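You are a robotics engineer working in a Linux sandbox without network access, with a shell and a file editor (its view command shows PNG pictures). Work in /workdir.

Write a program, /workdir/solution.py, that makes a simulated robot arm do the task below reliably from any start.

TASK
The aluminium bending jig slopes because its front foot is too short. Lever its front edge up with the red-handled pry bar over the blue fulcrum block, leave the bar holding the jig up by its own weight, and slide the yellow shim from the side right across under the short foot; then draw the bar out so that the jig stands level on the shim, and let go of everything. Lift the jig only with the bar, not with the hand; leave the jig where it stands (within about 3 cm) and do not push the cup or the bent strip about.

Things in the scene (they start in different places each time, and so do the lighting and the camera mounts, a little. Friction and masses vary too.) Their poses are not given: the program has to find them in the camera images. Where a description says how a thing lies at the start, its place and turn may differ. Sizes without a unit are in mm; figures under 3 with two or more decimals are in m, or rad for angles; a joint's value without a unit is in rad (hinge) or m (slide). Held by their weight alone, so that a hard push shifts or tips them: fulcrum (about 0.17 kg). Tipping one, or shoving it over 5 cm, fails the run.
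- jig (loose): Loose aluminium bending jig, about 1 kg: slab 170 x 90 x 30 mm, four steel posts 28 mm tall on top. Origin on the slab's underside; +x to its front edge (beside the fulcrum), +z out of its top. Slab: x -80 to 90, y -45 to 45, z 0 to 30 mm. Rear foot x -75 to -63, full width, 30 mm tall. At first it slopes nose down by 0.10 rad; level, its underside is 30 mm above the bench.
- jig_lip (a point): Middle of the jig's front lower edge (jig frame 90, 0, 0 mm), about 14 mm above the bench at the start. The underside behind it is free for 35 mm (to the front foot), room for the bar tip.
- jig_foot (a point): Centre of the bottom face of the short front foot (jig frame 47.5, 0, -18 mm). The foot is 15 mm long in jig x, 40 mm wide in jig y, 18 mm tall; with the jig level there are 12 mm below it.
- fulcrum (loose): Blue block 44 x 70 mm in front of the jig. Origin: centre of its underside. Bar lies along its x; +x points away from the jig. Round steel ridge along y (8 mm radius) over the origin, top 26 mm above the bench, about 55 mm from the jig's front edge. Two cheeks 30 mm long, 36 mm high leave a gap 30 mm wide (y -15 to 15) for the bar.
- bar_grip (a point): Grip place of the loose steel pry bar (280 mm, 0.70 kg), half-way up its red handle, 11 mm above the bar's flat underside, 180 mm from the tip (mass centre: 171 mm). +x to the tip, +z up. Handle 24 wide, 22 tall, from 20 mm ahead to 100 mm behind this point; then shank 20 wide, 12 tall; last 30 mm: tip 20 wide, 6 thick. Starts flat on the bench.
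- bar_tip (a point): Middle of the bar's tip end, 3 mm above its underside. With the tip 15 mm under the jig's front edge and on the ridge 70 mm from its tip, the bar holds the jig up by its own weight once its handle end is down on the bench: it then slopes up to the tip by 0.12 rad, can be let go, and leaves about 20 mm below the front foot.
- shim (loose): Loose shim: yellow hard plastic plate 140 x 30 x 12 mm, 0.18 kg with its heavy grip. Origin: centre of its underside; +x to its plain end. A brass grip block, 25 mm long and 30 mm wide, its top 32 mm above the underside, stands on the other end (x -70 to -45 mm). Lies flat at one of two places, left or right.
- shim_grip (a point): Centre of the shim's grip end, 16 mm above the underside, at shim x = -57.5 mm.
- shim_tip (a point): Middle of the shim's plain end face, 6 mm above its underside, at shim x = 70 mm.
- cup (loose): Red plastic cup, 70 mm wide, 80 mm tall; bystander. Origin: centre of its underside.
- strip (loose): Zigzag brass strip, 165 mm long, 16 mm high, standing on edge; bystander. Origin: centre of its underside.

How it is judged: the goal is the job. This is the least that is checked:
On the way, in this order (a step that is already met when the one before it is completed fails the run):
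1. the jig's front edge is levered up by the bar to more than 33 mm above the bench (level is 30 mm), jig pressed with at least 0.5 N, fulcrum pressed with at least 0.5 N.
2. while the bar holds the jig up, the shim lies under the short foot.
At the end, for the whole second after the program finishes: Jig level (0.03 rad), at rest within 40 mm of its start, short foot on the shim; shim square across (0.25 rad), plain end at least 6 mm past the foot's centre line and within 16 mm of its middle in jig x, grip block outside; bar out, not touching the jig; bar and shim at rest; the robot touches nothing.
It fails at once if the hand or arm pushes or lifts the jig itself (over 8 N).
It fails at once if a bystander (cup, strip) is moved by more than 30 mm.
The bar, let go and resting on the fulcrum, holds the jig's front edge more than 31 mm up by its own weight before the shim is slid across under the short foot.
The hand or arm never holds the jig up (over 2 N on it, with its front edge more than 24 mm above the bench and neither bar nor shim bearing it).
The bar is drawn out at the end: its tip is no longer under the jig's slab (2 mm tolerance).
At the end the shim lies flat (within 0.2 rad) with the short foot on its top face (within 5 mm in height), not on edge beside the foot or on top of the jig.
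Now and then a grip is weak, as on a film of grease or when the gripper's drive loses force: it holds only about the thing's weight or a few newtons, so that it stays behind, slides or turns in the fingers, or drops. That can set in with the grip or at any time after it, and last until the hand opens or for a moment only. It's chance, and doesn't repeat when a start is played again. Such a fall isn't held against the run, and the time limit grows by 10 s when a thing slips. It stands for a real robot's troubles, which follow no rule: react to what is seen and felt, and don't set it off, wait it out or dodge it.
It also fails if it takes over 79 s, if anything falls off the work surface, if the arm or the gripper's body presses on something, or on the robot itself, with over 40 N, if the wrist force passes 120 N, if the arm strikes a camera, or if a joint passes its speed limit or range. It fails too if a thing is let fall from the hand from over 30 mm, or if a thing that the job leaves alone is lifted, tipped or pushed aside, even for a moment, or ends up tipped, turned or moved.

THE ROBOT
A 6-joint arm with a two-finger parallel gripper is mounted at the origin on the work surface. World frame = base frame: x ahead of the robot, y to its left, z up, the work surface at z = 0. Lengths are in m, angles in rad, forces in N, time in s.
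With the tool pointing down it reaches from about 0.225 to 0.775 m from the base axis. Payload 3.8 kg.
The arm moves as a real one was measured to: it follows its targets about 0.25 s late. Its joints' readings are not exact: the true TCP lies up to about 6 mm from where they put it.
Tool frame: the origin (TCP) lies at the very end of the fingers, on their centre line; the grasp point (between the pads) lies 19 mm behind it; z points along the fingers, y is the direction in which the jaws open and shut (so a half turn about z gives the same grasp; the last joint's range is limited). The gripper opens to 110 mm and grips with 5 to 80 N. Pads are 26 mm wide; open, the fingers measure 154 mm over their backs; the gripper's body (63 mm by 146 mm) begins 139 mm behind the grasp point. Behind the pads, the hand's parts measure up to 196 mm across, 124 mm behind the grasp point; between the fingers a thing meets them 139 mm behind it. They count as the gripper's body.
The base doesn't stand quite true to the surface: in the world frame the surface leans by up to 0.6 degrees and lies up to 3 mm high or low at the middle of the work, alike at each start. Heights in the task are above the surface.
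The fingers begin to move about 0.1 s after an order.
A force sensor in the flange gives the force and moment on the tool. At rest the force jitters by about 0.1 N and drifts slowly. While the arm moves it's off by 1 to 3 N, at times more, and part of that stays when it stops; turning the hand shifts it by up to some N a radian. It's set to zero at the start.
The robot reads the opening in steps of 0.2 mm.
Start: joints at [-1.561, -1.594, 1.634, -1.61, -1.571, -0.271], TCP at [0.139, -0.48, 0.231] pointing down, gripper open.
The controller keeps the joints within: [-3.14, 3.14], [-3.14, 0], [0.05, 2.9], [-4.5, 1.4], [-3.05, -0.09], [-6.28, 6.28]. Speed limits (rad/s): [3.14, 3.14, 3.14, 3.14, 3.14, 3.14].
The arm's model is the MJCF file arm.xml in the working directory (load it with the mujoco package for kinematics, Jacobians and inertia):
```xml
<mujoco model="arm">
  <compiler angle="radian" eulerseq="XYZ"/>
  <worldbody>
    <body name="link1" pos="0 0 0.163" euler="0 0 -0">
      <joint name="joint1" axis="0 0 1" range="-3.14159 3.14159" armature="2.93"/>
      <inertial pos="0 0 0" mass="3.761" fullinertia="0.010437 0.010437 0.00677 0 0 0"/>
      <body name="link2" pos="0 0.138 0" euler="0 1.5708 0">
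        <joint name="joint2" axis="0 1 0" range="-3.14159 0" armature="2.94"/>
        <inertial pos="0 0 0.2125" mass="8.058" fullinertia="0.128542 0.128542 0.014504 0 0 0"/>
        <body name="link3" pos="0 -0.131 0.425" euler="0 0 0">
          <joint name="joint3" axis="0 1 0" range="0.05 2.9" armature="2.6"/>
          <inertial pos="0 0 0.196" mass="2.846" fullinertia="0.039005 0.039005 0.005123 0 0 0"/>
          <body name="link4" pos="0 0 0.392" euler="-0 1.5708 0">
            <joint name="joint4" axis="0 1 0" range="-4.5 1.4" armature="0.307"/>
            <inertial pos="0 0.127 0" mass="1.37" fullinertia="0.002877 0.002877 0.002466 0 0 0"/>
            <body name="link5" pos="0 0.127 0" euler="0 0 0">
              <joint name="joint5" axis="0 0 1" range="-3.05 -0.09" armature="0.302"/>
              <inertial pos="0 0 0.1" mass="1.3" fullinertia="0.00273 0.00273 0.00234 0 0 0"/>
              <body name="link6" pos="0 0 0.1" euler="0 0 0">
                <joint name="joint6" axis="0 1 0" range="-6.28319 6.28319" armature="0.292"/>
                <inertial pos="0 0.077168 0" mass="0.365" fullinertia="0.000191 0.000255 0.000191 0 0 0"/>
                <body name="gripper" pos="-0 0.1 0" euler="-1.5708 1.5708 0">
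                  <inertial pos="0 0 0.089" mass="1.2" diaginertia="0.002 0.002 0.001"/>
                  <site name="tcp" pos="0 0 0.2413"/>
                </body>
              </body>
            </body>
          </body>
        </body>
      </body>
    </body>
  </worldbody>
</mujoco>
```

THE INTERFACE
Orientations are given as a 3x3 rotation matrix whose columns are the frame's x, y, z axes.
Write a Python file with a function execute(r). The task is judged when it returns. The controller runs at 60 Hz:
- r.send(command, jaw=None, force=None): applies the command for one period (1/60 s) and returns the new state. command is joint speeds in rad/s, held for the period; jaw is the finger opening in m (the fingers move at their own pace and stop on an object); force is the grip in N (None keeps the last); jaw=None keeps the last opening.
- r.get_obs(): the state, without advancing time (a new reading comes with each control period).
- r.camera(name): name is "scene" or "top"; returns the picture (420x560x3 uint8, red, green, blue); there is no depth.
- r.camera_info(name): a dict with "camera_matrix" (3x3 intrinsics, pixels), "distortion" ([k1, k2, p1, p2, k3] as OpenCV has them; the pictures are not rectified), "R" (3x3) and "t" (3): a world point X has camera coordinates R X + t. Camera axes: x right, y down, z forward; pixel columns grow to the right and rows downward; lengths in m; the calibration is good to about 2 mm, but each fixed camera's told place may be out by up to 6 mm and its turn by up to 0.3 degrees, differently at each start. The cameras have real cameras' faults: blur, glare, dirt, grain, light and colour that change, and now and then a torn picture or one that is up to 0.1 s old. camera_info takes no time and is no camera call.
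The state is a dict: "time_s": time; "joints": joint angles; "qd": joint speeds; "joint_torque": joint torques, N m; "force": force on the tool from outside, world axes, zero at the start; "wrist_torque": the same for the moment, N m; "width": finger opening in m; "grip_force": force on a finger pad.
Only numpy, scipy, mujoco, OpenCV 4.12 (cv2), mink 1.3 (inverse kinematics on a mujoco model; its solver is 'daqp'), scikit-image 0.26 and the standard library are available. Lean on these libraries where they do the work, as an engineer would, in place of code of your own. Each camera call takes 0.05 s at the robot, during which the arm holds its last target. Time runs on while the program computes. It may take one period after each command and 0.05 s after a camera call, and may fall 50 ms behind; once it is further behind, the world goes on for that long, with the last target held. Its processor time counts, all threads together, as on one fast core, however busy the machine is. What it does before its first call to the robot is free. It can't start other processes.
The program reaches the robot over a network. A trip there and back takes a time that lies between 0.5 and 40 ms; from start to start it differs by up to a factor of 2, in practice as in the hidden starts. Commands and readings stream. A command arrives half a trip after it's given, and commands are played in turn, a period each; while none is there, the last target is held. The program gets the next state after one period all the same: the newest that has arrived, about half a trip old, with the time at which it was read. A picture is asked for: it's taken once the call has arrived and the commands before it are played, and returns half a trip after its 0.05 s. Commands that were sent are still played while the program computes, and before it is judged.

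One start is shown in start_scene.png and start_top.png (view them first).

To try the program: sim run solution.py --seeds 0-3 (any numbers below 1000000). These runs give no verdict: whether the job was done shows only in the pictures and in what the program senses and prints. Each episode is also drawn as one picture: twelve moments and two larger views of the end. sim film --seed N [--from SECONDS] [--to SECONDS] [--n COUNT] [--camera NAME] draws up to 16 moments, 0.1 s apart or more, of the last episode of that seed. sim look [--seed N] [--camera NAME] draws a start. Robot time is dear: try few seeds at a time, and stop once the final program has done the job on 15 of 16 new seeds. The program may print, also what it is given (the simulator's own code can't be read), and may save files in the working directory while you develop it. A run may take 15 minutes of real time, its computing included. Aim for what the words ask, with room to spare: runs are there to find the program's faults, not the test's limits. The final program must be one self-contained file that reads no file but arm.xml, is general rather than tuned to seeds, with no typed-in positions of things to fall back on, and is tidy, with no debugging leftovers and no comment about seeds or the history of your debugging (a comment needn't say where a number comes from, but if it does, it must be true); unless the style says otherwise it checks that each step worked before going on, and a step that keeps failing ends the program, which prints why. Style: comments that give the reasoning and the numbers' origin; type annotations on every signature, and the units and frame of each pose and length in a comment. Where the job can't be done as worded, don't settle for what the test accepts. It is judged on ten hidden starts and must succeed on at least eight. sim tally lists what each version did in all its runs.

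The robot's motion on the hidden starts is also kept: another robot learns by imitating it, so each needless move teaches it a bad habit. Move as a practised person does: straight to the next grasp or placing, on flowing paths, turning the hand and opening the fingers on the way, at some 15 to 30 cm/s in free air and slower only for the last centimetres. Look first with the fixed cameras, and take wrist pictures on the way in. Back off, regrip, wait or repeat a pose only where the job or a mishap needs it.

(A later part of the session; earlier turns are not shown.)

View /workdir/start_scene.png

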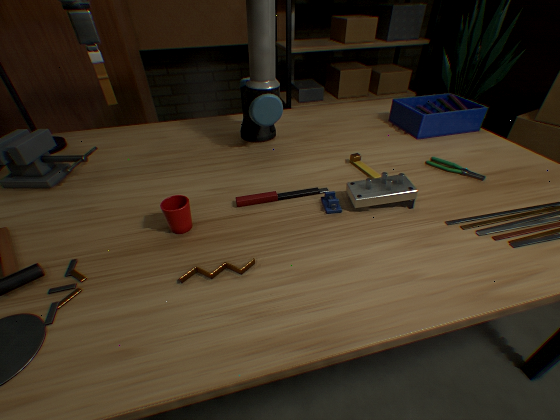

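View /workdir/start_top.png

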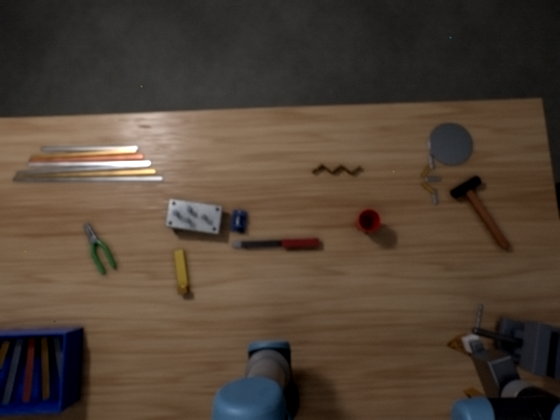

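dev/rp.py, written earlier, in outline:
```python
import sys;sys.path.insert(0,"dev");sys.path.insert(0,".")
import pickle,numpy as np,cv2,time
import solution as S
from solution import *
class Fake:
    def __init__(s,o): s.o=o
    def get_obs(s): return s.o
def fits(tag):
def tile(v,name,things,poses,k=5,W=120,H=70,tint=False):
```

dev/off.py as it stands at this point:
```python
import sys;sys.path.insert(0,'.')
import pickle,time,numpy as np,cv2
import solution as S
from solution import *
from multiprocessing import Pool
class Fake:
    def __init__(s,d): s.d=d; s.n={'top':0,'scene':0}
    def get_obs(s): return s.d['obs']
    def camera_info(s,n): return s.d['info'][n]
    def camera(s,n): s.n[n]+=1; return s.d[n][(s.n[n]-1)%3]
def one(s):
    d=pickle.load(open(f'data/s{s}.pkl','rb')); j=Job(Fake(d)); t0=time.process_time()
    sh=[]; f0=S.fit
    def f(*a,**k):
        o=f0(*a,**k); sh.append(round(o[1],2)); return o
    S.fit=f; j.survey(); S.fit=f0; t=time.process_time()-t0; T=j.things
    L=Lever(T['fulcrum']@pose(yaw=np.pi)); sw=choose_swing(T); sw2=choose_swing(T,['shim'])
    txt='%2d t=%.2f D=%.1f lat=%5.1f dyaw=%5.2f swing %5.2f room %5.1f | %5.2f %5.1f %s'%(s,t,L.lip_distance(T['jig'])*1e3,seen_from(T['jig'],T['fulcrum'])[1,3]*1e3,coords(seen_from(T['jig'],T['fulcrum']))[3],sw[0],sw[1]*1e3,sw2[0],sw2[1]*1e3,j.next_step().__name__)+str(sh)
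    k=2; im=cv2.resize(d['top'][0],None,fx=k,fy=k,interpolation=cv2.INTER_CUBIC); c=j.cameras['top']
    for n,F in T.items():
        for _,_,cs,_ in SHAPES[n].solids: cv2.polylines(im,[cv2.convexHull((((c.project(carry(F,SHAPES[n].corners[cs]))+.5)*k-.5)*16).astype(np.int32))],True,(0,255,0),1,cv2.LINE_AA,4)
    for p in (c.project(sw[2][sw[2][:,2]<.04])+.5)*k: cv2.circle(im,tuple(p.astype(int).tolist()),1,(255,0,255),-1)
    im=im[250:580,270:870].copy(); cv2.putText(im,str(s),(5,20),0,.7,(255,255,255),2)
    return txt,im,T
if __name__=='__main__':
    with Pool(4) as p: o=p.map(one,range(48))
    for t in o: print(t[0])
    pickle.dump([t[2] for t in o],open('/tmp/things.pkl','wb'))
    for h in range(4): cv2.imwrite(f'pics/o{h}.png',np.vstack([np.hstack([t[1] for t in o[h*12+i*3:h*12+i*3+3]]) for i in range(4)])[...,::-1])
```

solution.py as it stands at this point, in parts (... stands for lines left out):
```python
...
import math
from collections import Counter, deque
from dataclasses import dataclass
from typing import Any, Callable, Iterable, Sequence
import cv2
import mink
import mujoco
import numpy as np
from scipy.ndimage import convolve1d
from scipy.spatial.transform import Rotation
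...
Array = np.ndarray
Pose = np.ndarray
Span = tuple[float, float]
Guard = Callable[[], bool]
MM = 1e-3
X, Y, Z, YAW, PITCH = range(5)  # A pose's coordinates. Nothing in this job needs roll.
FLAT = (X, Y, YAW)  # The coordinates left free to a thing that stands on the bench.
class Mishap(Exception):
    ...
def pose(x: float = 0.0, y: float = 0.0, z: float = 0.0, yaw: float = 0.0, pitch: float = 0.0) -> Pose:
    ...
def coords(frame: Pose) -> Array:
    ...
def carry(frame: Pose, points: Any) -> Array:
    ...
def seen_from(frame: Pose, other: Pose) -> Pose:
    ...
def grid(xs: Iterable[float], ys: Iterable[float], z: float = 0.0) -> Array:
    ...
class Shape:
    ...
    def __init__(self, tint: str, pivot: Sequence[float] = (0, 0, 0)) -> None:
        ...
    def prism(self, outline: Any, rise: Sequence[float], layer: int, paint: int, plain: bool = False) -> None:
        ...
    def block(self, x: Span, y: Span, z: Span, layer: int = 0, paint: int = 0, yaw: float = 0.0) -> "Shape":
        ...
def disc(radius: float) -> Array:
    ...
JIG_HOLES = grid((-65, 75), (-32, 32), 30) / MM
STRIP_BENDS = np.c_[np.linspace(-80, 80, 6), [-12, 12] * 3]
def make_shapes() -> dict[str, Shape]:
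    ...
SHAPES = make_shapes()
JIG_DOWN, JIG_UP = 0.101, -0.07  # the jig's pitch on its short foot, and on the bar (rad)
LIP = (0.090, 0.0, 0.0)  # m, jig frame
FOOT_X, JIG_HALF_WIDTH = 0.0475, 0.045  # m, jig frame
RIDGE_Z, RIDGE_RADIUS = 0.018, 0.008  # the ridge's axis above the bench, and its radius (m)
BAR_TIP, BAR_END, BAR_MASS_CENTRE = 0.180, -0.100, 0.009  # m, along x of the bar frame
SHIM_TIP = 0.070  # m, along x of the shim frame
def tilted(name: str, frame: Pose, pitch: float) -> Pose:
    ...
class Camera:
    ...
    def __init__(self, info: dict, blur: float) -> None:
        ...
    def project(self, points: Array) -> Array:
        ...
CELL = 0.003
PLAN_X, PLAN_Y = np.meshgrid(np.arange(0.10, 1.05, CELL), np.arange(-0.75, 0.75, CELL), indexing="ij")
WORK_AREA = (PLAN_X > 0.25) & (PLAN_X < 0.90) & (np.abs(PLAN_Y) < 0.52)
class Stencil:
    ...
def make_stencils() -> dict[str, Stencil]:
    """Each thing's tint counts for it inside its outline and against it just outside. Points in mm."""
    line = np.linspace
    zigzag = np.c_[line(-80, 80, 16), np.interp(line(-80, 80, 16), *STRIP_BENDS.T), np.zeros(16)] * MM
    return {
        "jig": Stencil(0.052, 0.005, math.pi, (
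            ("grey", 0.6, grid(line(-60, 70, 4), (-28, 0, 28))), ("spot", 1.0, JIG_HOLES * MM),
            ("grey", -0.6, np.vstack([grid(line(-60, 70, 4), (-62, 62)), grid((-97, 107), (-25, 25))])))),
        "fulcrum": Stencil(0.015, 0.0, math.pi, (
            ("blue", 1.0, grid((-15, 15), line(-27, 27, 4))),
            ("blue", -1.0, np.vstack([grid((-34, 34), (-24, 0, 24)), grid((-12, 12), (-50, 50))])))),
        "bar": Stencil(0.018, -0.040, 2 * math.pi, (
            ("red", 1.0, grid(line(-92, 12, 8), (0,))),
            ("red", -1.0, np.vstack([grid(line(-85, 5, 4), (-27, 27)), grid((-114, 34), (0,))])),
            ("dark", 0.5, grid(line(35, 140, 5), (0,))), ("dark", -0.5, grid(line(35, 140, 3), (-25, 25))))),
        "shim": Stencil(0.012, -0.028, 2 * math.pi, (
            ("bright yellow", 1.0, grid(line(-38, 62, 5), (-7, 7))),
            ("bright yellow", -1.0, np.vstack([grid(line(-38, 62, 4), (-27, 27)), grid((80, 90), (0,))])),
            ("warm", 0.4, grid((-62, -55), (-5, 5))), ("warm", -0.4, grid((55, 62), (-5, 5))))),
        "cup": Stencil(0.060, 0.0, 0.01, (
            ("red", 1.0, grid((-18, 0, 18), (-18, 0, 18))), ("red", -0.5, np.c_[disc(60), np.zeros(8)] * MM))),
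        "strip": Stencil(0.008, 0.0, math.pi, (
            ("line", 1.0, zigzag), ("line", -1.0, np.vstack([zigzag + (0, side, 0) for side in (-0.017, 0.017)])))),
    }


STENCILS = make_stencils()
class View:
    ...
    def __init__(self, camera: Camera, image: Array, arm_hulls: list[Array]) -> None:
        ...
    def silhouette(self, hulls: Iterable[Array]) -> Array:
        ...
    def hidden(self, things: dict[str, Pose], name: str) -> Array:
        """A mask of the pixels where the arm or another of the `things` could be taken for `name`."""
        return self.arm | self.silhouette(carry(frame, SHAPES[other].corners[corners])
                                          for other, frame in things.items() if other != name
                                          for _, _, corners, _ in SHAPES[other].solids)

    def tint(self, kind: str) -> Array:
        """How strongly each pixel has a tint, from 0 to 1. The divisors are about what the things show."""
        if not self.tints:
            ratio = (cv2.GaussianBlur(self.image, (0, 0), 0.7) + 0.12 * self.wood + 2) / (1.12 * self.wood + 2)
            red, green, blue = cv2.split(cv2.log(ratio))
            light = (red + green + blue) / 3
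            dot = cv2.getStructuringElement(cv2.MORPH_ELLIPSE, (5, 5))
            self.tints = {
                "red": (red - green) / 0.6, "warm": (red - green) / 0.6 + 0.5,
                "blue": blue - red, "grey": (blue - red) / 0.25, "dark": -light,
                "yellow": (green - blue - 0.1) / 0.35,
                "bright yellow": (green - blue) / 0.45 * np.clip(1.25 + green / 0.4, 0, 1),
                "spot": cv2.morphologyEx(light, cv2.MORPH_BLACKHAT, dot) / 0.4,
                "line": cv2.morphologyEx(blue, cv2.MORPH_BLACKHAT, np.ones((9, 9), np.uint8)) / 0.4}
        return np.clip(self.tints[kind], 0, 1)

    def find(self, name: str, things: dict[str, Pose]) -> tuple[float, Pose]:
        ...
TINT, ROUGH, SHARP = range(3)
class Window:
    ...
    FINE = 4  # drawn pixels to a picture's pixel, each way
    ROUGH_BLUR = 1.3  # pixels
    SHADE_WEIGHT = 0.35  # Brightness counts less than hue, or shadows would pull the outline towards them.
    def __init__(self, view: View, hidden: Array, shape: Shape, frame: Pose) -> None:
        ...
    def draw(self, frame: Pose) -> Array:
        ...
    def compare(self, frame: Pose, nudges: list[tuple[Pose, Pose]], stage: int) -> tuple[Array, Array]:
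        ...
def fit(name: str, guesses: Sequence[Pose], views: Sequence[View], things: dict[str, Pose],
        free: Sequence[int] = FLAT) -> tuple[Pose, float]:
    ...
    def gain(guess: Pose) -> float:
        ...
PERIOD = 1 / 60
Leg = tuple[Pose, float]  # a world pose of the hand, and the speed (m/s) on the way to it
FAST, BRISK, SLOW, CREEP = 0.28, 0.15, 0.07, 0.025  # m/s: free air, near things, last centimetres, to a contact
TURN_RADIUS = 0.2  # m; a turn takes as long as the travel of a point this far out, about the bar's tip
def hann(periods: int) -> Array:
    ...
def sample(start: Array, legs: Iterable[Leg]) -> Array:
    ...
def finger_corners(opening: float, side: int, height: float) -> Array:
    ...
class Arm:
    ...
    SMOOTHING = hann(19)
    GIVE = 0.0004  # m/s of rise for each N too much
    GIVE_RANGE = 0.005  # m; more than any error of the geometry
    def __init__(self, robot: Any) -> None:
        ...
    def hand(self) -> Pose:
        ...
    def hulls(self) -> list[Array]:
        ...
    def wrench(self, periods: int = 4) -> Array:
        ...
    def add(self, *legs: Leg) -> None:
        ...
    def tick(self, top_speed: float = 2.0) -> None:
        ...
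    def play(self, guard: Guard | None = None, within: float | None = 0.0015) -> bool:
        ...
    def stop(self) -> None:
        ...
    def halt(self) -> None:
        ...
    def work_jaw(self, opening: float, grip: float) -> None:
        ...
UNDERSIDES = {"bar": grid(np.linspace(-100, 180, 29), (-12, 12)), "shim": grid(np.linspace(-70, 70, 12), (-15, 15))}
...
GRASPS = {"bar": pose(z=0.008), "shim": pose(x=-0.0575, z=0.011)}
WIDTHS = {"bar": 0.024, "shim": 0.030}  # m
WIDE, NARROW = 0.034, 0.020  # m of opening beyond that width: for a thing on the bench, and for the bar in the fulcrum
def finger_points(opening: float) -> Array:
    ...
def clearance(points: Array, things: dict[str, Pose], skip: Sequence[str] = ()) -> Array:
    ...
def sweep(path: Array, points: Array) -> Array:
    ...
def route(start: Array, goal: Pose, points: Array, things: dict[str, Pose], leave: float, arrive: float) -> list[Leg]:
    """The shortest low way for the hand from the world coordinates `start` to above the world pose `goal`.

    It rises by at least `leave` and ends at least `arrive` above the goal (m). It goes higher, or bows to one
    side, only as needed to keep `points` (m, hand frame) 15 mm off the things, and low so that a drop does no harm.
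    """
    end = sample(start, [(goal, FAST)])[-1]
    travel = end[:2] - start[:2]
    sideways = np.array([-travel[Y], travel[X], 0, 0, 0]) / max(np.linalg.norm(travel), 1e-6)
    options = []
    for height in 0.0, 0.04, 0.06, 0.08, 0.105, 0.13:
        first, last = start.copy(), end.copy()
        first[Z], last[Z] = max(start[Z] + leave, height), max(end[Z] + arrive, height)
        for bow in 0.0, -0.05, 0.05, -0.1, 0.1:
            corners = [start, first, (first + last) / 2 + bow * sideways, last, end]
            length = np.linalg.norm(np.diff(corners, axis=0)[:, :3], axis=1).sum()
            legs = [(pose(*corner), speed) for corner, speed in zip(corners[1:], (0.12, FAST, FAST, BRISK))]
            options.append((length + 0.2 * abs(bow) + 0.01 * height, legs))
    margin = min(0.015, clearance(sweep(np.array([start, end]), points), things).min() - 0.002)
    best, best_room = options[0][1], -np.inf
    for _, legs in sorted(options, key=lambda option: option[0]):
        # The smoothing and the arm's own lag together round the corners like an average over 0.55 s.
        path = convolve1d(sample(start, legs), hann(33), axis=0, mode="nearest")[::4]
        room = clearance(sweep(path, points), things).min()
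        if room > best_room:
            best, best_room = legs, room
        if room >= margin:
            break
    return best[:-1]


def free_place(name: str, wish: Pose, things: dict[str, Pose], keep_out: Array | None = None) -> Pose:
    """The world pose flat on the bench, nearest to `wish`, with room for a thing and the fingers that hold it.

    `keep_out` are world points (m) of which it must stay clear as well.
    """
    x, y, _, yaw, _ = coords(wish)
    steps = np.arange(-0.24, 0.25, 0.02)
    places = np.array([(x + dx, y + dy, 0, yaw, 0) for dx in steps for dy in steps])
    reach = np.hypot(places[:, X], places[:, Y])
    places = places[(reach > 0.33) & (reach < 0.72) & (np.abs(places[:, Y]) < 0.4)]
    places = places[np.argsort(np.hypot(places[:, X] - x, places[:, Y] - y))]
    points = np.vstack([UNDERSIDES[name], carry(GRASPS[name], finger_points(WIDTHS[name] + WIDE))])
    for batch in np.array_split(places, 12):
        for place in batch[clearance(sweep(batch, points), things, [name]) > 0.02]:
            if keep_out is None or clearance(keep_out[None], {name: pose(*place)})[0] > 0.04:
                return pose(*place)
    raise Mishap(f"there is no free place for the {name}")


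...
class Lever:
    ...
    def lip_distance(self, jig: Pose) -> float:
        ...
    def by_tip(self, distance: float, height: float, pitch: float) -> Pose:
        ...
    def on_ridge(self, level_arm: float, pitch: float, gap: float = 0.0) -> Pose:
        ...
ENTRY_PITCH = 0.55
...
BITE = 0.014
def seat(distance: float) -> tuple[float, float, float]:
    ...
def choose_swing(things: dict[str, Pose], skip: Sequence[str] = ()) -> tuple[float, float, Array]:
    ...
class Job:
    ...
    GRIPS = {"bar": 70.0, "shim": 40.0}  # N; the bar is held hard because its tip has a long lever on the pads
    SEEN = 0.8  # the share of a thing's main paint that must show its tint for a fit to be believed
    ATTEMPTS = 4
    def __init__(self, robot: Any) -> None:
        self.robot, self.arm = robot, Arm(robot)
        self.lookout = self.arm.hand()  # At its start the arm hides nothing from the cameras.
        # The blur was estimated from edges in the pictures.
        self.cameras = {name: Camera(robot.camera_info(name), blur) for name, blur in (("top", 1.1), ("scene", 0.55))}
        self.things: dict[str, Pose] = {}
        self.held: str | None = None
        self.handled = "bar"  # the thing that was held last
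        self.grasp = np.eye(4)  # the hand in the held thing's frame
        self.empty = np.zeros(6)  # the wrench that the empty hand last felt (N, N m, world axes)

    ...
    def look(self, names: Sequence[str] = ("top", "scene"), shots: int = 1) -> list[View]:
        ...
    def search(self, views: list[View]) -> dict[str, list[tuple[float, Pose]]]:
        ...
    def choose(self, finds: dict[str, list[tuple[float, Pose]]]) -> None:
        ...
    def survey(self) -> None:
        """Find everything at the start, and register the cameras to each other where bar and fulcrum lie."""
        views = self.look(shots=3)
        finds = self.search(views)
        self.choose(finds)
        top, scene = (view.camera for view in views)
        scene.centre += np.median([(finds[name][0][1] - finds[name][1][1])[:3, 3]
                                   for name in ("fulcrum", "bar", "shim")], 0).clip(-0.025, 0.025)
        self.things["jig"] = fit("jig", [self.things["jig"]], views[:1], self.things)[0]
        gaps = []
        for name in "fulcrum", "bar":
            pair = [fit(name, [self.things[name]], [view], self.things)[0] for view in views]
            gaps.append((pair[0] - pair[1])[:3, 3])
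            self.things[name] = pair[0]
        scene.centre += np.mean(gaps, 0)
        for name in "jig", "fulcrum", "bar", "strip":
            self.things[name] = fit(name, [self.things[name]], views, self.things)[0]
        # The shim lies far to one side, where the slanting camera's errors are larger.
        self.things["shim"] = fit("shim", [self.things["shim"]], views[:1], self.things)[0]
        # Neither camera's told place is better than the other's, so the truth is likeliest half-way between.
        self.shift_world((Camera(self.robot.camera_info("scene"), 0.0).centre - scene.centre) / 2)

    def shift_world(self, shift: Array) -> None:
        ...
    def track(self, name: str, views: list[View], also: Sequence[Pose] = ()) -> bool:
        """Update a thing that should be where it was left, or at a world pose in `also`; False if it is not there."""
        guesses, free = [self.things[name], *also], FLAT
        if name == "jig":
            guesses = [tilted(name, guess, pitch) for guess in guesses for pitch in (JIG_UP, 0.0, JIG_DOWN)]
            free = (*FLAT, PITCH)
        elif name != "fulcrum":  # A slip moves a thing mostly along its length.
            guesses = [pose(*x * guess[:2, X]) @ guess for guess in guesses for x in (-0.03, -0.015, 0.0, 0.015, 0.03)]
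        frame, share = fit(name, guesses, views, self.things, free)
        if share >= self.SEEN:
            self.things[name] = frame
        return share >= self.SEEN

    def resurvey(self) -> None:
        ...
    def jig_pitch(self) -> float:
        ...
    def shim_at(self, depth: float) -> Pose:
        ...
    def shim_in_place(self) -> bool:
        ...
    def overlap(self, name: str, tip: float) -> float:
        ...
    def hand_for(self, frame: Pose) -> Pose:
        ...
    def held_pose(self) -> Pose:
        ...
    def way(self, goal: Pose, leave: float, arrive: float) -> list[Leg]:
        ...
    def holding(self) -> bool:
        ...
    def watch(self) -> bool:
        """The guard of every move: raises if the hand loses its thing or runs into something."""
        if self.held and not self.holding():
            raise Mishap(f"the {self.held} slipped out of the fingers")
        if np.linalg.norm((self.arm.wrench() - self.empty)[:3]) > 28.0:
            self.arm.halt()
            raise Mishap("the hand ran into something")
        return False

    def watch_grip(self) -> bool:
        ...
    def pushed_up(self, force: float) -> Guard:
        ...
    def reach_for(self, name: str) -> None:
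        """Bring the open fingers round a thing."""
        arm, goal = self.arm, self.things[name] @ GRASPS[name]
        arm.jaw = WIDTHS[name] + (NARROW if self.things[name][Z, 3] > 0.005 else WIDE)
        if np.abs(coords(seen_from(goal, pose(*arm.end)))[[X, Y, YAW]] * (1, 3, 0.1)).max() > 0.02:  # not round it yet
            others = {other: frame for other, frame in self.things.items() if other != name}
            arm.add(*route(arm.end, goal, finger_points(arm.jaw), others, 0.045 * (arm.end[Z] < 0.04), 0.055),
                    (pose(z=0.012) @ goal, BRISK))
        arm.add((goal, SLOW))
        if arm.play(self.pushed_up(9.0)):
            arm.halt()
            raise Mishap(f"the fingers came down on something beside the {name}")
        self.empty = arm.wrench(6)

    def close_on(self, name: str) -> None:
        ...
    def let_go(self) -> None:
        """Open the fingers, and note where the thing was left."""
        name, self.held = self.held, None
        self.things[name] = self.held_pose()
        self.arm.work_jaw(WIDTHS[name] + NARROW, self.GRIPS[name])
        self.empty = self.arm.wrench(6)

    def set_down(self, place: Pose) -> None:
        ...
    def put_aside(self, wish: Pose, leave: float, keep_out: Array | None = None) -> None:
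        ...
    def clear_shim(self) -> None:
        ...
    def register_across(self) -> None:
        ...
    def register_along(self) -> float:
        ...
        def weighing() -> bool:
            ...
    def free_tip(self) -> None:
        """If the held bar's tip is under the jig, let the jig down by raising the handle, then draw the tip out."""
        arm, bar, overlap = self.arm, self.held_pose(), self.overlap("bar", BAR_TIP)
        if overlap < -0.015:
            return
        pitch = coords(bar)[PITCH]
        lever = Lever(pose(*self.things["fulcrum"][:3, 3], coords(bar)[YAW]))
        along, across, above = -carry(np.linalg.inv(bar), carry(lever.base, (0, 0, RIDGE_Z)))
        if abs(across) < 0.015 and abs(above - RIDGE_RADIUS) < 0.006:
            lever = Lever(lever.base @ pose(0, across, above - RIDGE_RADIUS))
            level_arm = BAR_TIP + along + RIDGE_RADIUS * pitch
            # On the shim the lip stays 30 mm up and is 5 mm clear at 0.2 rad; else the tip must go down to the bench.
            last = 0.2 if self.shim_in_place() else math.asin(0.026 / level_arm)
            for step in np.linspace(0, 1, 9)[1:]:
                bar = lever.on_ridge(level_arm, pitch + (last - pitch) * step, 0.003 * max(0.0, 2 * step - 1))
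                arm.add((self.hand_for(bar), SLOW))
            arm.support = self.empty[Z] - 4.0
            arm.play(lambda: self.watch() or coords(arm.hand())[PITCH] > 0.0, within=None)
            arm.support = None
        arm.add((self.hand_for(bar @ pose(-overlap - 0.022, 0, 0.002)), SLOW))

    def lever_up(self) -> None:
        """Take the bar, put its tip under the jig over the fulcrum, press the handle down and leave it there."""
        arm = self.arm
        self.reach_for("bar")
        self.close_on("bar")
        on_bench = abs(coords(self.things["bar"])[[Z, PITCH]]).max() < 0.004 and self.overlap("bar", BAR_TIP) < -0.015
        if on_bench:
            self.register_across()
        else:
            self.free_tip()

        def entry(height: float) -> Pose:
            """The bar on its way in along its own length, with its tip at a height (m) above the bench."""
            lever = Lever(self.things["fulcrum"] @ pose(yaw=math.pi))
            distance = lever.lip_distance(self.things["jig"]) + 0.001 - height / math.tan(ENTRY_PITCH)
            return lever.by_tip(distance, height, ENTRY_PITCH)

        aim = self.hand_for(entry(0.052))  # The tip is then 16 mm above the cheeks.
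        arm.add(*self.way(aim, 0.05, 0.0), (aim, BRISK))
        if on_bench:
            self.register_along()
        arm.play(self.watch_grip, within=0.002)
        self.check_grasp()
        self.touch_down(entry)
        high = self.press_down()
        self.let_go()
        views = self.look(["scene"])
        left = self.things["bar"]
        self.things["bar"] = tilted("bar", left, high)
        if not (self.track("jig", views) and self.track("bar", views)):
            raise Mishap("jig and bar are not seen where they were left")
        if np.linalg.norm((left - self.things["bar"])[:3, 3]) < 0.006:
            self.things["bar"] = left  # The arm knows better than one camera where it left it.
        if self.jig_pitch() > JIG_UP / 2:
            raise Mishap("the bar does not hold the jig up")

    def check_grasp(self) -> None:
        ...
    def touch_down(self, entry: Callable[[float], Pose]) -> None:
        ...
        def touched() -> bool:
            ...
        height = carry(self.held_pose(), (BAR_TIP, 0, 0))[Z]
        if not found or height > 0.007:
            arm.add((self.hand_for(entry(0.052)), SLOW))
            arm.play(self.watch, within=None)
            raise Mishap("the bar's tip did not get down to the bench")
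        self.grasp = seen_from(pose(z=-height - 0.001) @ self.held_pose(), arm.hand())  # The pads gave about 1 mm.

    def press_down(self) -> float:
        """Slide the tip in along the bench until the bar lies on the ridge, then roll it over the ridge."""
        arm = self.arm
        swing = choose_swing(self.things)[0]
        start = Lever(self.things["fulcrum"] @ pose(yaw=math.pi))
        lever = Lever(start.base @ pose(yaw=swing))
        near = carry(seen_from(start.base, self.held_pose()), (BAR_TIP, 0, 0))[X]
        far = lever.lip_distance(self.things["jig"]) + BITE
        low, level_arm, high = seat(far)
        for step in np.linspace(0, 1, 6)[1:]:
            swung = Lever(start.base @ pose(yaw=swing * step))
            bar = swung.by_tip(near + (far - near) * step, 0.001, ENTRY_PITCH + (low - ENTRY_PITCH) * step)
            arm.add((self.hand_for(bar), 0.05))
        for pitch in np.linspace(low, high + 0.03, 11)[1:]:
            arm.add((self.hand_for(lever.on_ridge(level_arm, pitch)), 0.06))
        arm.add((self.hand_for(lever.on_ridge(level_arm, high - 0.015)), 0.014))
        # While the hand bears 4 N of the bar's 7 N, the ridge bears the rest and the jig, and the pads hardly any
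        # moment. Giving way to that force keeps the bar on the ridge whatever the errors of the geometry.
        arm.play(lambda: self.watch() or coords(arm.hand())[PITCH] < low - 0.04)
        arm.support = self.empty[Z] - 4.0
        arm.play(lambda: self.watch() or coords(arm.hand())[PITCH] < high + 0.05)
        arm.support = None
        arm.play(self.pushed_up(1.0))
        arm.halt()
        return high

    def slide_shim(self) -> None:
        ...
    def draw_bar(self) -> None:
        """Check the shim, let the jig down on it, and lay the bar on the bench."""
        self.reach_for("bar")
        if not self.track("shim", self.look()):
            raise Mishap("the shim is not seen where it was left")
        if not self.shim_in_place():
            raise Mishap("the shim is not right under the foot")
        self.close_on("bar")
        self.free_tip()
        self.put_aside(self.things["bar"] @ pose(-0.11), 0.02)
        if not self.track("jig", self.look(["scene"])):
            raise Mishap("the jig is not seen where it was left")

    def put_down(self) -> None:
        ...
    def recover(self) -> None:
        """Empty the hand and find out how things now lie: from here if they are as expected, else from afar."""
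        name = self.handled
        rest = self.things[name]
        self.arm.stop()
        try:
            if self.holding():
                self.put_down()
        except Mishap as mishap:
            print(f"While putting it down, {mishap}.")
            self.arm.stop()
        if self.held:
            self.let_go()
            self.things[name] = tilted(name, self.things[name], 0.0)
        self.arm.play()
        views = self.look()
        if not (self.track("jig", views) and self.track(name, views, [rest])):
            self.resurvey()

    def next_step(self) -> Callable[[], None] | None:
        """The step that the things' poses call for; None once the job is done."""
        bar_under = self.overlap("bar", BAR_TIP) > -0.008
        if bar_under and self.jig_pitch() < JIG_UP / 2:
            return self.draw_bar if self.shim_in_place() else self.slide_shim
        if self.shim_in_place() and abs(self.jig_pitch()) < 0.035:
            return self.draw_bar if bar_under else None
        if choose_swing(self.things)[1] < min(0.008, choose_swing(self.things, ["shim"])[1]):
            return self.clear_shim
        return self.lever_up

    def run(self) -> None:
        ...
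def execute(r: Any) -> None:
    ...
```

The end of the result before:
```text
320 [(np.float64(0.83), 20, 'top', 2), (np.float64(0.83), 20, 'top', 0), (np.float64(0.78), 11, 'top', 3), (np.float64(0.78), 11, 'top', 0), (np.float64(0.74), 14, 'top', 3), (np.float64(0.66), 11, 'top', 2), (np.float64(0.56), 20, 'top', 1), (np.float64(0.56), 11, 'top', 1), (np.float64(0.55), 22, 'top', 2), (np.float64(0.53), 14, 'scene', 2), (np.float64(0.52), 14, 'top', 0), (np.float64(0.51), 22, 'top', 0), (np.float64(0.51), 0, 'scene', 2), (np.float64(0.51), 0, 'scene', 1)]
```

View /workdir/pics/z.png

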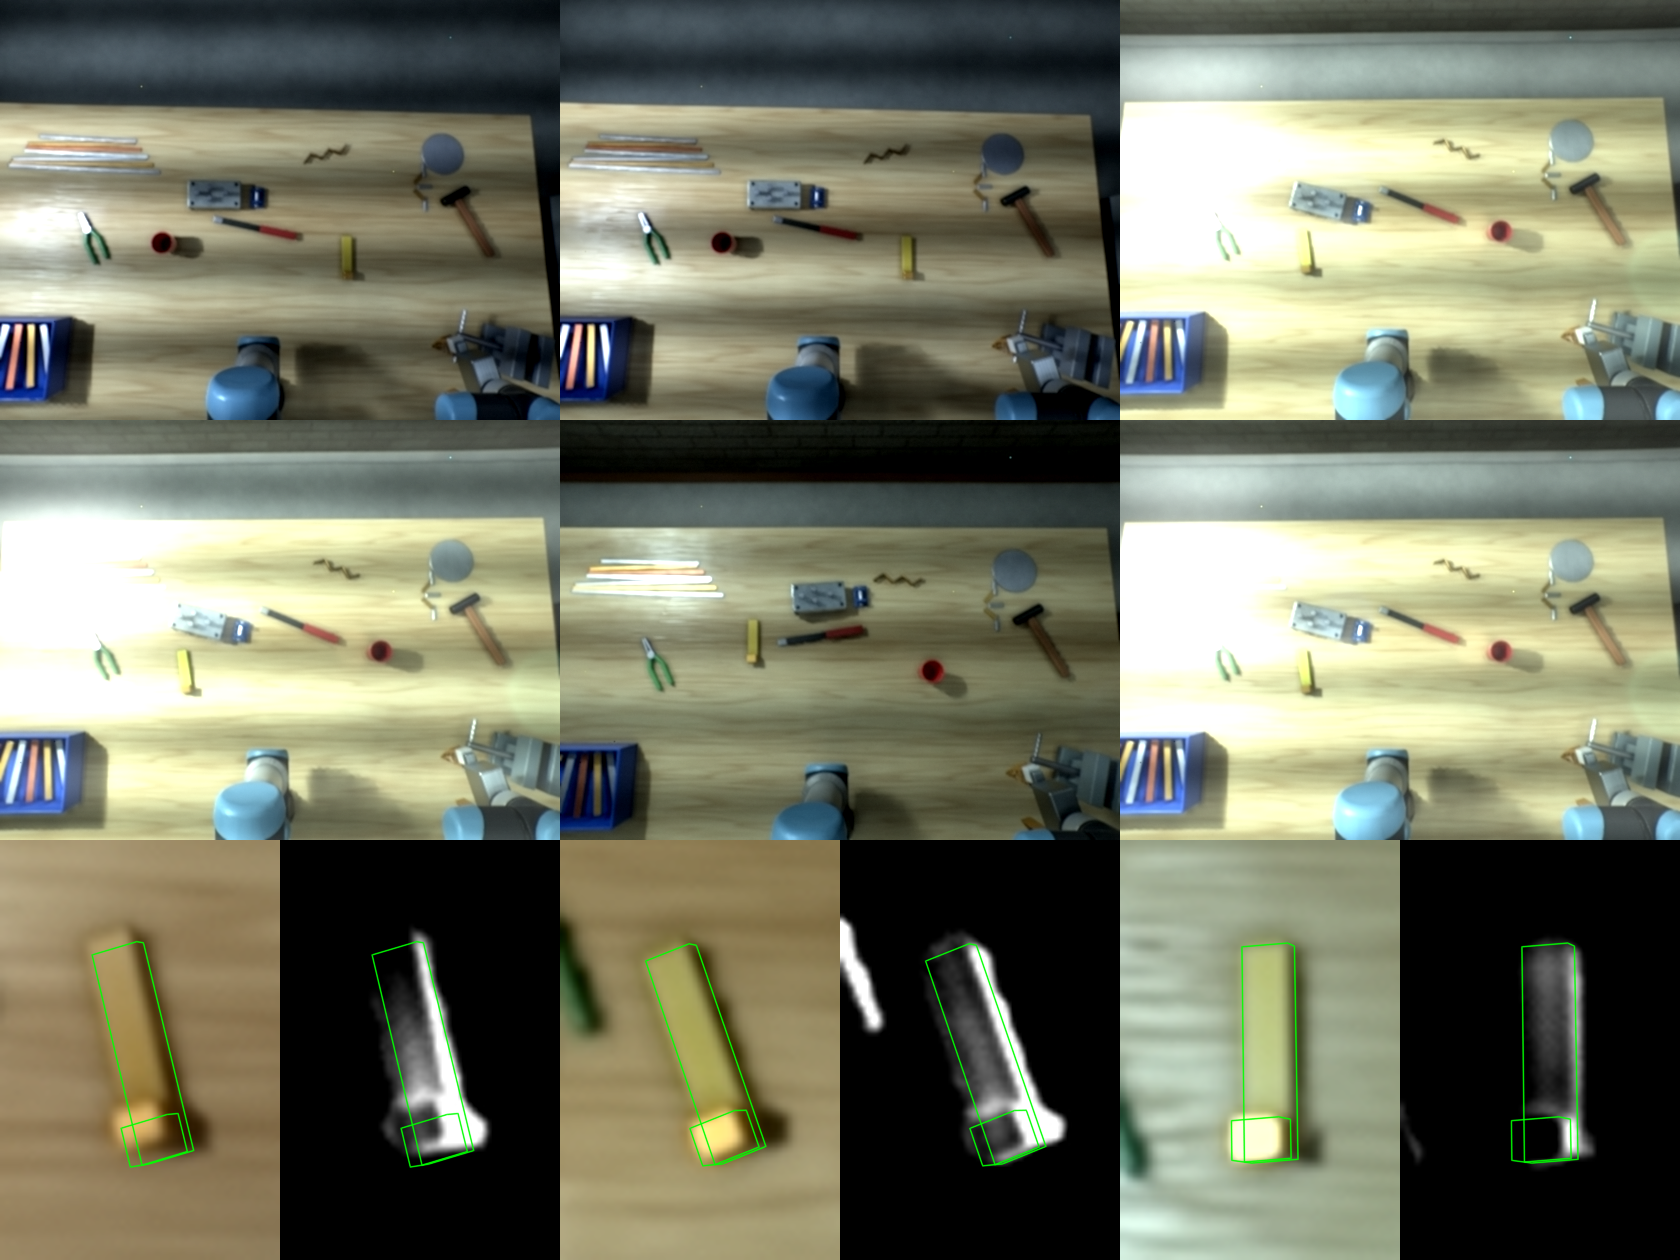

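```bash
cd /workdir; python - <<'E'
s=open('solution.py').read()
def rep(a,b):
    global s
    assert s.count(a)==1,(s.count(a),a)
    s=s.replace(a,b)
rep('''"yellow": (green - blue - 0.1) / 0.35,
                "bright yellow": (green - blue) / 0.45 * np.clip(1.25 + green / 0.4, 0, 1),''','''"yellow": (ratio[..., 1] - ratio[..., 2]) / 0.35,  # a difference, since deep shade has yellow's ratio''')
s=s.replace('"bright yellow"','"yellow"')
rep('''        # The shim lies far to one side, where the slanting camera's errors are larger.
        self.things["shim"] = fit("shim", [self.things["shim"]], views[:1], self.things)[0]
''','''        # The shim lies far to one side, where the cameras agree less well, so each has an equal say.
        (first, first_share), (second, second_share) = (fit("shim", [self.things["shim"]], [view], self.things)
                                                        for view in views)
        gap = coords(seen_from(first, second))
        self.things["shim"] = first @ pose(*gap * (0.5 if np.abs(gap[:2]).max() < 0.015 else second_share > first_share))
''')
rep('''        """A mask of the pixels where the arm or another of the `things` could be taken for `name`."""
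        return self.arm | self.silhouette(carry(frame, SHAPES[other].corners[corners])
                                          for other, frame in things.items() if other != name
''','''        """A mask of the pixels where the arm or another of the `things` may be in front of `name`."""
        behind = (name, "shim") if name == "jig" else (name,)
        return self.arm | self.silhouette(carry(frame, SHAPES[other].corners[corners])
                                          for other, frame in things.items() if other not in behind
''')
# route margins
a=s.index("    margin = min(0.015, clearance(sweep(np.array([start, end])"); b=s.index("def free_place")
s=s[:a]+'''    ends = np.array([start, end])
    end_rooms = clearance(sweep(ends, points), things)
    best, best_spare = options[0][1], -np.inf
    for _, legs in sorted(options, key=lambda option: option[0]):
        # The smoothing and the arm's own lag together round the corners like an average over 0.55 s.
        path = convolve1d(sample(start, legs), hann(33), axis=0, mode="nearest")[::4]
        # Start and goal may be tighter than the margin; it then grows on the way from them.
        away = np.linalg.norm(path[:, None, :3] - ends[:, :3], axis=2)
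        margin = (end_rooms - 0.003 + 0.15 * away).min(1).clip(None, 0.015)
        spare = (clearance(sweep(path, points), things) - margin).min()
        if spare > best_spare + 0.001:
            best, best_spare = legs, spare
        if spare >= 0:
            break
    return best[:-1]


'''+s[b:]
rep('''            arm.support = self.empty[Z] - 4.0
            arm.play(lambda: self.watch() or coords(arm.hand())[PITCH] > 0.0, within=None)
            arm.support = None
''','')
rep('self.put_aside(self.things["bar"] @ pose(-0.11), 0.02)','self.put_aside(self.things["bar"] @ pose(-0.11), 0.0)')
rep('''        self.things["bar"] = tilted("bar", left, high)
''','')
rep("        high = self.press_down()\n","        self.press_down()\n")
rep('def press_down(self) -> float:','def press_down(self) -> None:')
rep("        arm.halt()\n        return high\n","        arm.halt()\n")
rep('''[:3, 3]) < 0.006:
            self.things["bar"] = left''','''[:3, 3]) < 0.008:
            self.things["bar"] = left''')
rep('''        views = self.look(["scene"])
        left =''','''        views = self.look()
        left =''')
rep('''self.track("jig", self.look(["scene"]))''','''self.track("jig", self.look())''')
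rep('''        elif name != "fulcrum":  # A slip''','''        elif name != "fulcrum":  # A slip''')
rep('''        frame, share = fit(name, guesses, views, self.things, free)
        if share >= self.SEEN:
            self.things[name] = frame
        return share >= self.SEEN
''','''        choices = [views]
        if name == "shim" and self.overlap("shim", SHIM_TIP) > 0.02 and not also:
            # Too little of it shows to tell its yaw, which the fingers set; its tip, in deep shade, is the last resort.
            free, choices = (X, Y), [[view] for view in views]
        for choice in choices:
            frame, share = fit(name, guesses, choice, self.things, free)
            if share >= self.SEEN:
                self.things[name] = frame
                self.unseen.discard(name)
                return True
        return False
''')
rep('''        self.handled = "bar"  # the thing that was held last
''','''        self.handled = "bar"  # the thing that was held last
        self.unseen: set[str] = set()  # the things not seen since they were let go
''')
rep('''        self.things[name] = self.held_pose()
        self.arm.work_jaw''','''        self.things[name] = self.held_pose()
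        self.unseen.add(name)
        self.arm.work_jaw''')
rep('''        if not self.track("shim", self.look()):''','''        if "shim" in self.unseen and not self.track("shim", self.look()):''')
rep('''        if self.shim_in_place() and abs(self.jig_pitch()) < 0.035:''','''        if self.shim_in_place() and self.jig_pitch() < JIG_DOWN / 2:''')
open('solution.py','w').write(s)
E
cat >> dev/off.py <<'E'
E
python - <<'E'
s=open('/workdir/dev/off.py').read()
s=s.replace("S.fit=f; j.survey()","c0=j.choose; sc=[]\n    def ch(fi): sc.append(' '.join('%s %.2f %.2f %3.0f'%(n[:3],a[0],b[0],1e3*np.linalg.norm((a[1]-b[1])[:2,3])) for n,(a,b) in fi.items())); c0(fi)\n    j.choose=ch; S.fit=f; j.survey()").replace("+str(sh)","+str(sh[-2:])+sc[0]")
open('/workdir/dev/off.py','w').write(s)
E
python dev/off.py | cut -c1-10,80-; python - <<'E'
import pickle,numpy as np,solution as S
np.set_printoptions(suppress=True,precision=1,linewidth=200)
a=pickle.load(open('/tmp/things0.pkl','rb'));b=pickle.load(open('/tmp/things.pkl','rb'))
D=np.array([S.coords(S.seen_from(x['shim'],y['shim']))*1e3 for x,y in zip(a,b)]);print(D.std(0),abs(D).max(0),abs(D).argmax(0))
E
cat > dev/a5.py <<'E'
from rp import *
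for tag in sys.argv[1:]:
  for t,name,g,views,things,free,out in fits(tag):
    if name=='shim':
        print(tag,round(t,1),[(coords(seen_from(g[2],o[0]))[:2]*1e3,round(o[1],2)) for v in views for o in [fit(name,g,[v],things,(X,Y))]])
    if name=='jig':
        o=fit(name,g,views,things,free); print(tag,round(t,1),'jig',len(views),coords(o[0])[4].round(3),round(o[1],2))
E
python dev/a5.py cd37e1 bf264b d77c31
```

```text
 0 t=3.51 r_shim[1.0, 0.99]jig 1.13 1.12  15 ful 0.89 0.84   6 bar 1.40 1.08   3 shi 0.79 1.06   5 cup 0.90 0.93  40 str 0.79 0.89   7
 1 t=3.77 r_up[1.0, 1.0]jig 1.04 1.06   7 ful 0.54 0.86  15 bar 1.23 1.23  24 shi 0.93 1.03  21 cup 0.99 0.94  16 str 0.73 0.94  15
 2 t=3.47 r_up[1.0, 1.0]jig 1.53 1.04  12 ful 0.61 0.37   9 bar 1.45 1.22   7 shi 0.78 1.08   9 cup 0.70 0.85  43 str 0.67 0.88  13
 3 t=4.15 r_up[1.0, 0.98]jig 1.27 1.01   3 ful 0.89 0.66   4 bar 1.48 1.26  12 shi 0.76 1.04   2 cup 1.00 0.94  33 str 0.70 0.77   3
 4 t=2.88 r_up[1.0, 0.98]jig 1.32 1.09   3 ful 0.77 0.75   3 bar 1.38 1.17  10 shi 0.80 1.01  13 cup 0.98 0.94  28 str 0.74 0.91   4
 5 t=2.92 r_up[1.0, 1.0]jig 1.41 1.25   5 ful 0.81 0.92   0 bar 1.39 1.24  12 shi 0.90 1.12   9 cup 0.98 0.94  37 str 0.69 0.87   9
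 6 t=4.14 r_up[1.0, 0.98]jig 1.47 1.10   9 ful 0.73 0.49   3 bar 1.43 0.86   6 shi 0.86 1.10   3 cup 0.98 0.76  43 str 0.64 0.92  17
 7 t=3.01 r_up[1.0, 0.97]jig 1.42 1.11   6 ful 0.83 0.82   3 bar 1.43 0.97  17 shi 0.82 0.94  11 cup 0.98 0.94  27 str 0.74 0.86  13
 8 t=2.83 r_up[1.0, 0.96]jig 1.58 1.04  10 ful 0.65 0.75  15 bar 1.45 1.13  21 shi 0.84 0.66  11 cup 0.97 0.94  13 str 0.66 0.90  15
 9 t=4.44 r_up[1.0, 0.99]jig 1.24 1.06   9 ful 0.60 0.91  11 bar 1.43 1.16   3 shi 0.72 1.11  11 cup 0.98 0.93  46 str 0.68 0.87  12
10 t=2.73 r_up[1.0, 0.99]jig 1.26 1.18   3 ful 0.82 0.82   6 bar 1.39 1.14  13 shi 0.84 0.94   7 cup 0.97 0.94  34 str 0.75 0.85   7
11 t=3.97 r_up[1.0, 1.0]jig 0.87 1.16   9 ful 0.37 0.86  16 bar 1.03 1.31  15 shi 0.53 1.01  23 cup 0.72 0.94  28 str 0.69 0.90   7
12 t=3.09 r_up[1.0, 1.0]jig 1.43 0.94   7 ful 0.52 0.43   9 bar 1.33 1.20  24 shi 0.94 1.13  10 cup 0.98 0.93  18 str 0.68 0.82   7
13 t=3.50 r_up[1.0, 1.0]jig 1.30 1.14  12 ful 0.73 0.73   9 bar 1.40 1.17   8 shi 0.86 1.10   7 cup 0.98 0.94  36 str 0.71 0.92  12
14 t=2.64 r_up[1.0, 1.0]jig 1.37 1.22   6 ful 0.83 0.92   6 bar 1.33 1.35   7 shi 0.78 1.03   5 cup 0.99 0.94  25 str 0.79 0.92   0
15 t=4.45 r_up[1.0, 1.0]jig 1.30 0.99   6 ful 0.67 0.68   4 bar 1.35 1.22  16 shi 0.93 0.90   9 cup 0.99 0.94  21 str 0.73 0.93   4
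16 t=4.49 r_up[1.0, 0.99]jig 1.30 0.96  15 ful 0.66 0.56  12 bar 1.29 1.08  28 shi 0.79 1.07  21 cup 0.98 0.82  21 str 0.81 0.95  15
17 t=3.10 r_up[1.0, 0.97]jig 1.40 1.15   7 ful 0.87 0.78  13 bar 1.37 1.34  19 shi 0.87 1.01   9 cup 0.99 0.94  30 str 0.80 0.91   7
18 t=3.51 r_up[1.0, 1.0]jig 1.17 1.04   1 ful 0.53 0.61  13 bar 1.37 1.31  21 shi 0.67 1.05  12 cup 0.99 0.93  27 str 0.64 0.78   4
19 t=2.35 r_up[0.88, 0.98]jig 1.43 1.01   9 ful 0.66 0.63   8 bar 1.44 1.18   3 shi 0.54 0.68   9 cup 0.88 0.93  65 str 0.80 0.90   6
20 t=2.45 r_up[1.0, 1.0]jig 1.40 1.06   3 ful 0.87 0.67   0 bar 1.39 0.98 224 shi 0.84 1.11   9 cup 0.77 0.96  15 str 0.70 0.89  11
21 t=3.82 r_up[1.0, 0.96]jig 1.24 0.80  13 ful 0.75 0.69  13 bar 1.41 1.19  12 shi 0.84 1.01   9 cup 0.96 0.23  41 str 0.72 0.83  12
22 t=4.57 r_up[1.0, 0.83]jig 1.51 0.99   4 ful 0.77 0.29   0 bar 1.14 0.90  11 shi 0.84 0.59  66 cup 0.98 0.94  33 str 0.78 0.92   4
23 t=3.21 r_up[1.0, 1.0]jig 1.32 1.11   3 ful 0.41 0.73   3 bar 1.38 1.44   9 shi 0.87 1.10   5 cup 0.95 0.93  38 str 0.81 0.89   9
24 t=3.34 r_up[1.0, 0.99]jig 1.54 1.26  10 ful 0.86 0.86  13 bar 1.39 1.29  18 shi 0.79 1.12   7 cup 0.84 0.93  21 str 0.75 0.82   8
25 t=3.95 r_up[1.0, 0.85]jig 1.25 1.08   9 ful 0.69 0.78  13 bar 1.39 1.34  19 shi 0.75 1.05   9 cup 0.98 0.94  20 str 0.71 0.94   7
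26 t=3.36 r_up[1.0, 1.0]jig 1.40 1.13   4 ful 0.92 0.92  12 bar 1.38 1.15  20 shi 0.92 1.14  18 cup 0.98 0.94  18 str 0.73 0.89  11
27 t=3.77 r_up[1.0, 1.0]jig 1.18 0.61 147 ful 0.65 0.19 246 bar 1.38 1.30   9 shi 0.82 1.13  14 cup 0.98 0.92  30 str 0.74 0.90  15
28 t=4.16 r_up[1.0, 0.99]jig 1.27 1.03  13 ful 0.65 0.60   7 bar 1.47 1.28   9 shi 0.73 1.07  10 cup 0.98 0.92  37 str 0.70 0.93   3
29 t=3.31 r_up[1.0, 0.65]jig 1.34 1.14   0 ful 0.66 0.53  11 bar 1.42 1.06  13 shi 0.75 0.77   7 cup 0.98 0.83  49 str 0.75 0.89   7
30 t=3.38 r_up[1.0, 1.0]jig 1.43 1.12  11 ful 0.95 0.88  21 bar 1.46 1.09  24 shi 0.87 1.09  15 cup 0.98 0.92  26 str 0.66 0.88  11
31 t=3.31 r_up[1.0, 0.98]jig 1.38 1.08  12 ful 0.80 0.82   8 bar 1.43 1.36   5 shi 0.77 1.02   7 cup 0.99 0.94  35 str 0.73 0.82   9
32 t=3.15 r_up[1.0, 1.0]jig 1.48 1.26  10 ful 0.95 0.86   9 bar 1.40 1.21   4 shi 0.82 1.06  11 cup 0.98 0.94  49 str 0.78 0.91   4
33 t=2.42 r_up[1.0, 0.98]jig 1.34 1.18   6 ful 0.90 0.85   4 bar 1.40 0.97  11 shi 0.58 0.75   9 cup 0.74 0.94  39 str 0.82 0.88   3
34 t=5.11 r_up[1.0, 0.91]jig 1.48 1.00   4 ful 0.53 0.25 262 bar 1.41 1.16  43 shi 0.83 0.65  16 cup 0.98 0.94  45 str 0.66 0.85  17
35 t=2.49 r_up[1.0, 0.98]jig 1.38 1.07   9 ful 0.80 0.81   9 bar 1.41 1.31  13 shi 0.89 1.05   7 cup 0.96 0.94  28 str 0.70 0.85   3
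36 t=2.69 r_up[1.0, 0.99]jig 1.18 1.03   7 ful 0.81 0.87   7 bar 1.33 1.35  13 shi 0.89 1.15  14 cup 0.99 0.93  28 str 0.77 0.93   6
37 t=4.01 r_up[1.0, 1.0]jig 1.33 1.25   9 ful 0.57 0.66   7 bar 1.38 1.06  14 shi 1.01 1.15   8 cup 0.96 0.92  24 str 0.61 0.86  13
38 t=2.90 r_up[1.0, 0.61]jig 1.48 0.72  11 ful 0.84 0.48  13 bar 1.45 0.90   3 shi 0.91 0.61  14 cup 0.73 0.90  46 str 0.73 0.89  13
39 t=3.18 r_up[1.0, 0.98]jig 1.10 1.23   7 ful 0.22 0.84   8 bar 1.46 1.17  12 shi 0.53 0.85  14 cup 0.99 0.94  36 str 0.45 0.88 702
40 t=3.57 r_up[1.0, 0.99]jig 1.41 1.09  16 ful 0.78 0.25   9 bar 1.46 0.90  28 shi 0.95 1.11  17 cup 0.99 0.70  49 str 0.77 0.92  13
41 t=2.02 r_up[1.0, 1.0]jig 1.30 1.00   4 ful 0.50 0.80   4 bar 1.32 1.32  10 shi 0.89 1.10   7 cup 0.65 0.93  45 str 0.80 0.90   3
42 t=2.54 r_up[1.0, 1.0]jig 1.42 1.06  11 ful 0.60 0.73   9 bar 1.30 1.30  14 shi 0.82 0.94  27 cup 0.99 0.94  39 str 0.65 0.86   9
43 t=2.96 r_up[1.0, 0.98]jig 1.54 0.94   6 ful 0.89 0.87   3 bar 1.40 1.21  11 shi 0.88 1.11  10 cup 0.96 0.94  36 str 0.74 0.81   0
44 t=2.73 r_up[1.0, 0.99]jig 1.29 1.02   6 ful 0.84 0.28   9 bar 1.42 1.02  11 shi 0.82 1.07   3 cup 0.98 0.51  96 str 0.72 0.87   7
45 t=3.60 r_up[1.0, 0.98]jig 1.34 1.02  11 ful 0.80 0.81  13 bar 1.35 1.23   3 shi 0.75 0.61  17 cup 0.99 0.94  42 str 0.78 0.88  13
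46 t=3.45 r_up[1.0, 1.0]jig 1.58 1.05   9 ful 0.79 0.81   6 bar 1.44 1.36  12 shi 0.78 1.06   6 cup 0.78 0.93  21 str 0.65 0.71   4
47 t=2.29 r_up[1.0, 0.97]jig 1.29 0.88  12 ful 0.80 0.79   9 bar 1.41 1.12  15 shi 0.76 1.12   6 cup 0.97 0.91  33 str 0.78 0.89   7
[ 0.8  0.9  0.  10.9  0. ] [ 2.2  4.3  0.  53.8  0. ] [22 41  0 22  0]
cd37e1 12.9 jig 1 -0.064 0.9
cd37e1 22.9 [(array([-4. , -3.4]), 1.0), (array([-4.4, -1.4]), 0.97)]
cd37e1 27.1 jig 1 0.02 0.92
bf264b 12.2 jig 1 -0.089 0.83
bf264b 21.2 [(array([ 4.5, -3. ]), 1.0), (array([15.3,  1.7]), 0.77)]
bf264b 25.1 jig 1 -0.019 0.92
d77c31 12.8 jig 1 -0.072 0.97
d77c31 21.8 [(array([-0.6, -3.4]), 1.0), (array([36.3, -2.8]), 0.79)]
d77c31 22.3 jig 2 -0.088 1.0
d77c31 22.3 [(array([-15.2,  -0.3]), 1.0), (array([20.6, -4. ]), 0.89)]
d77c31 22.9 [(array([-0.1,  0. ]), 1.0), (array([36.2,  6. ]), 0.86)]
d77c31 27.2 jig 1 0.007 0.97
```

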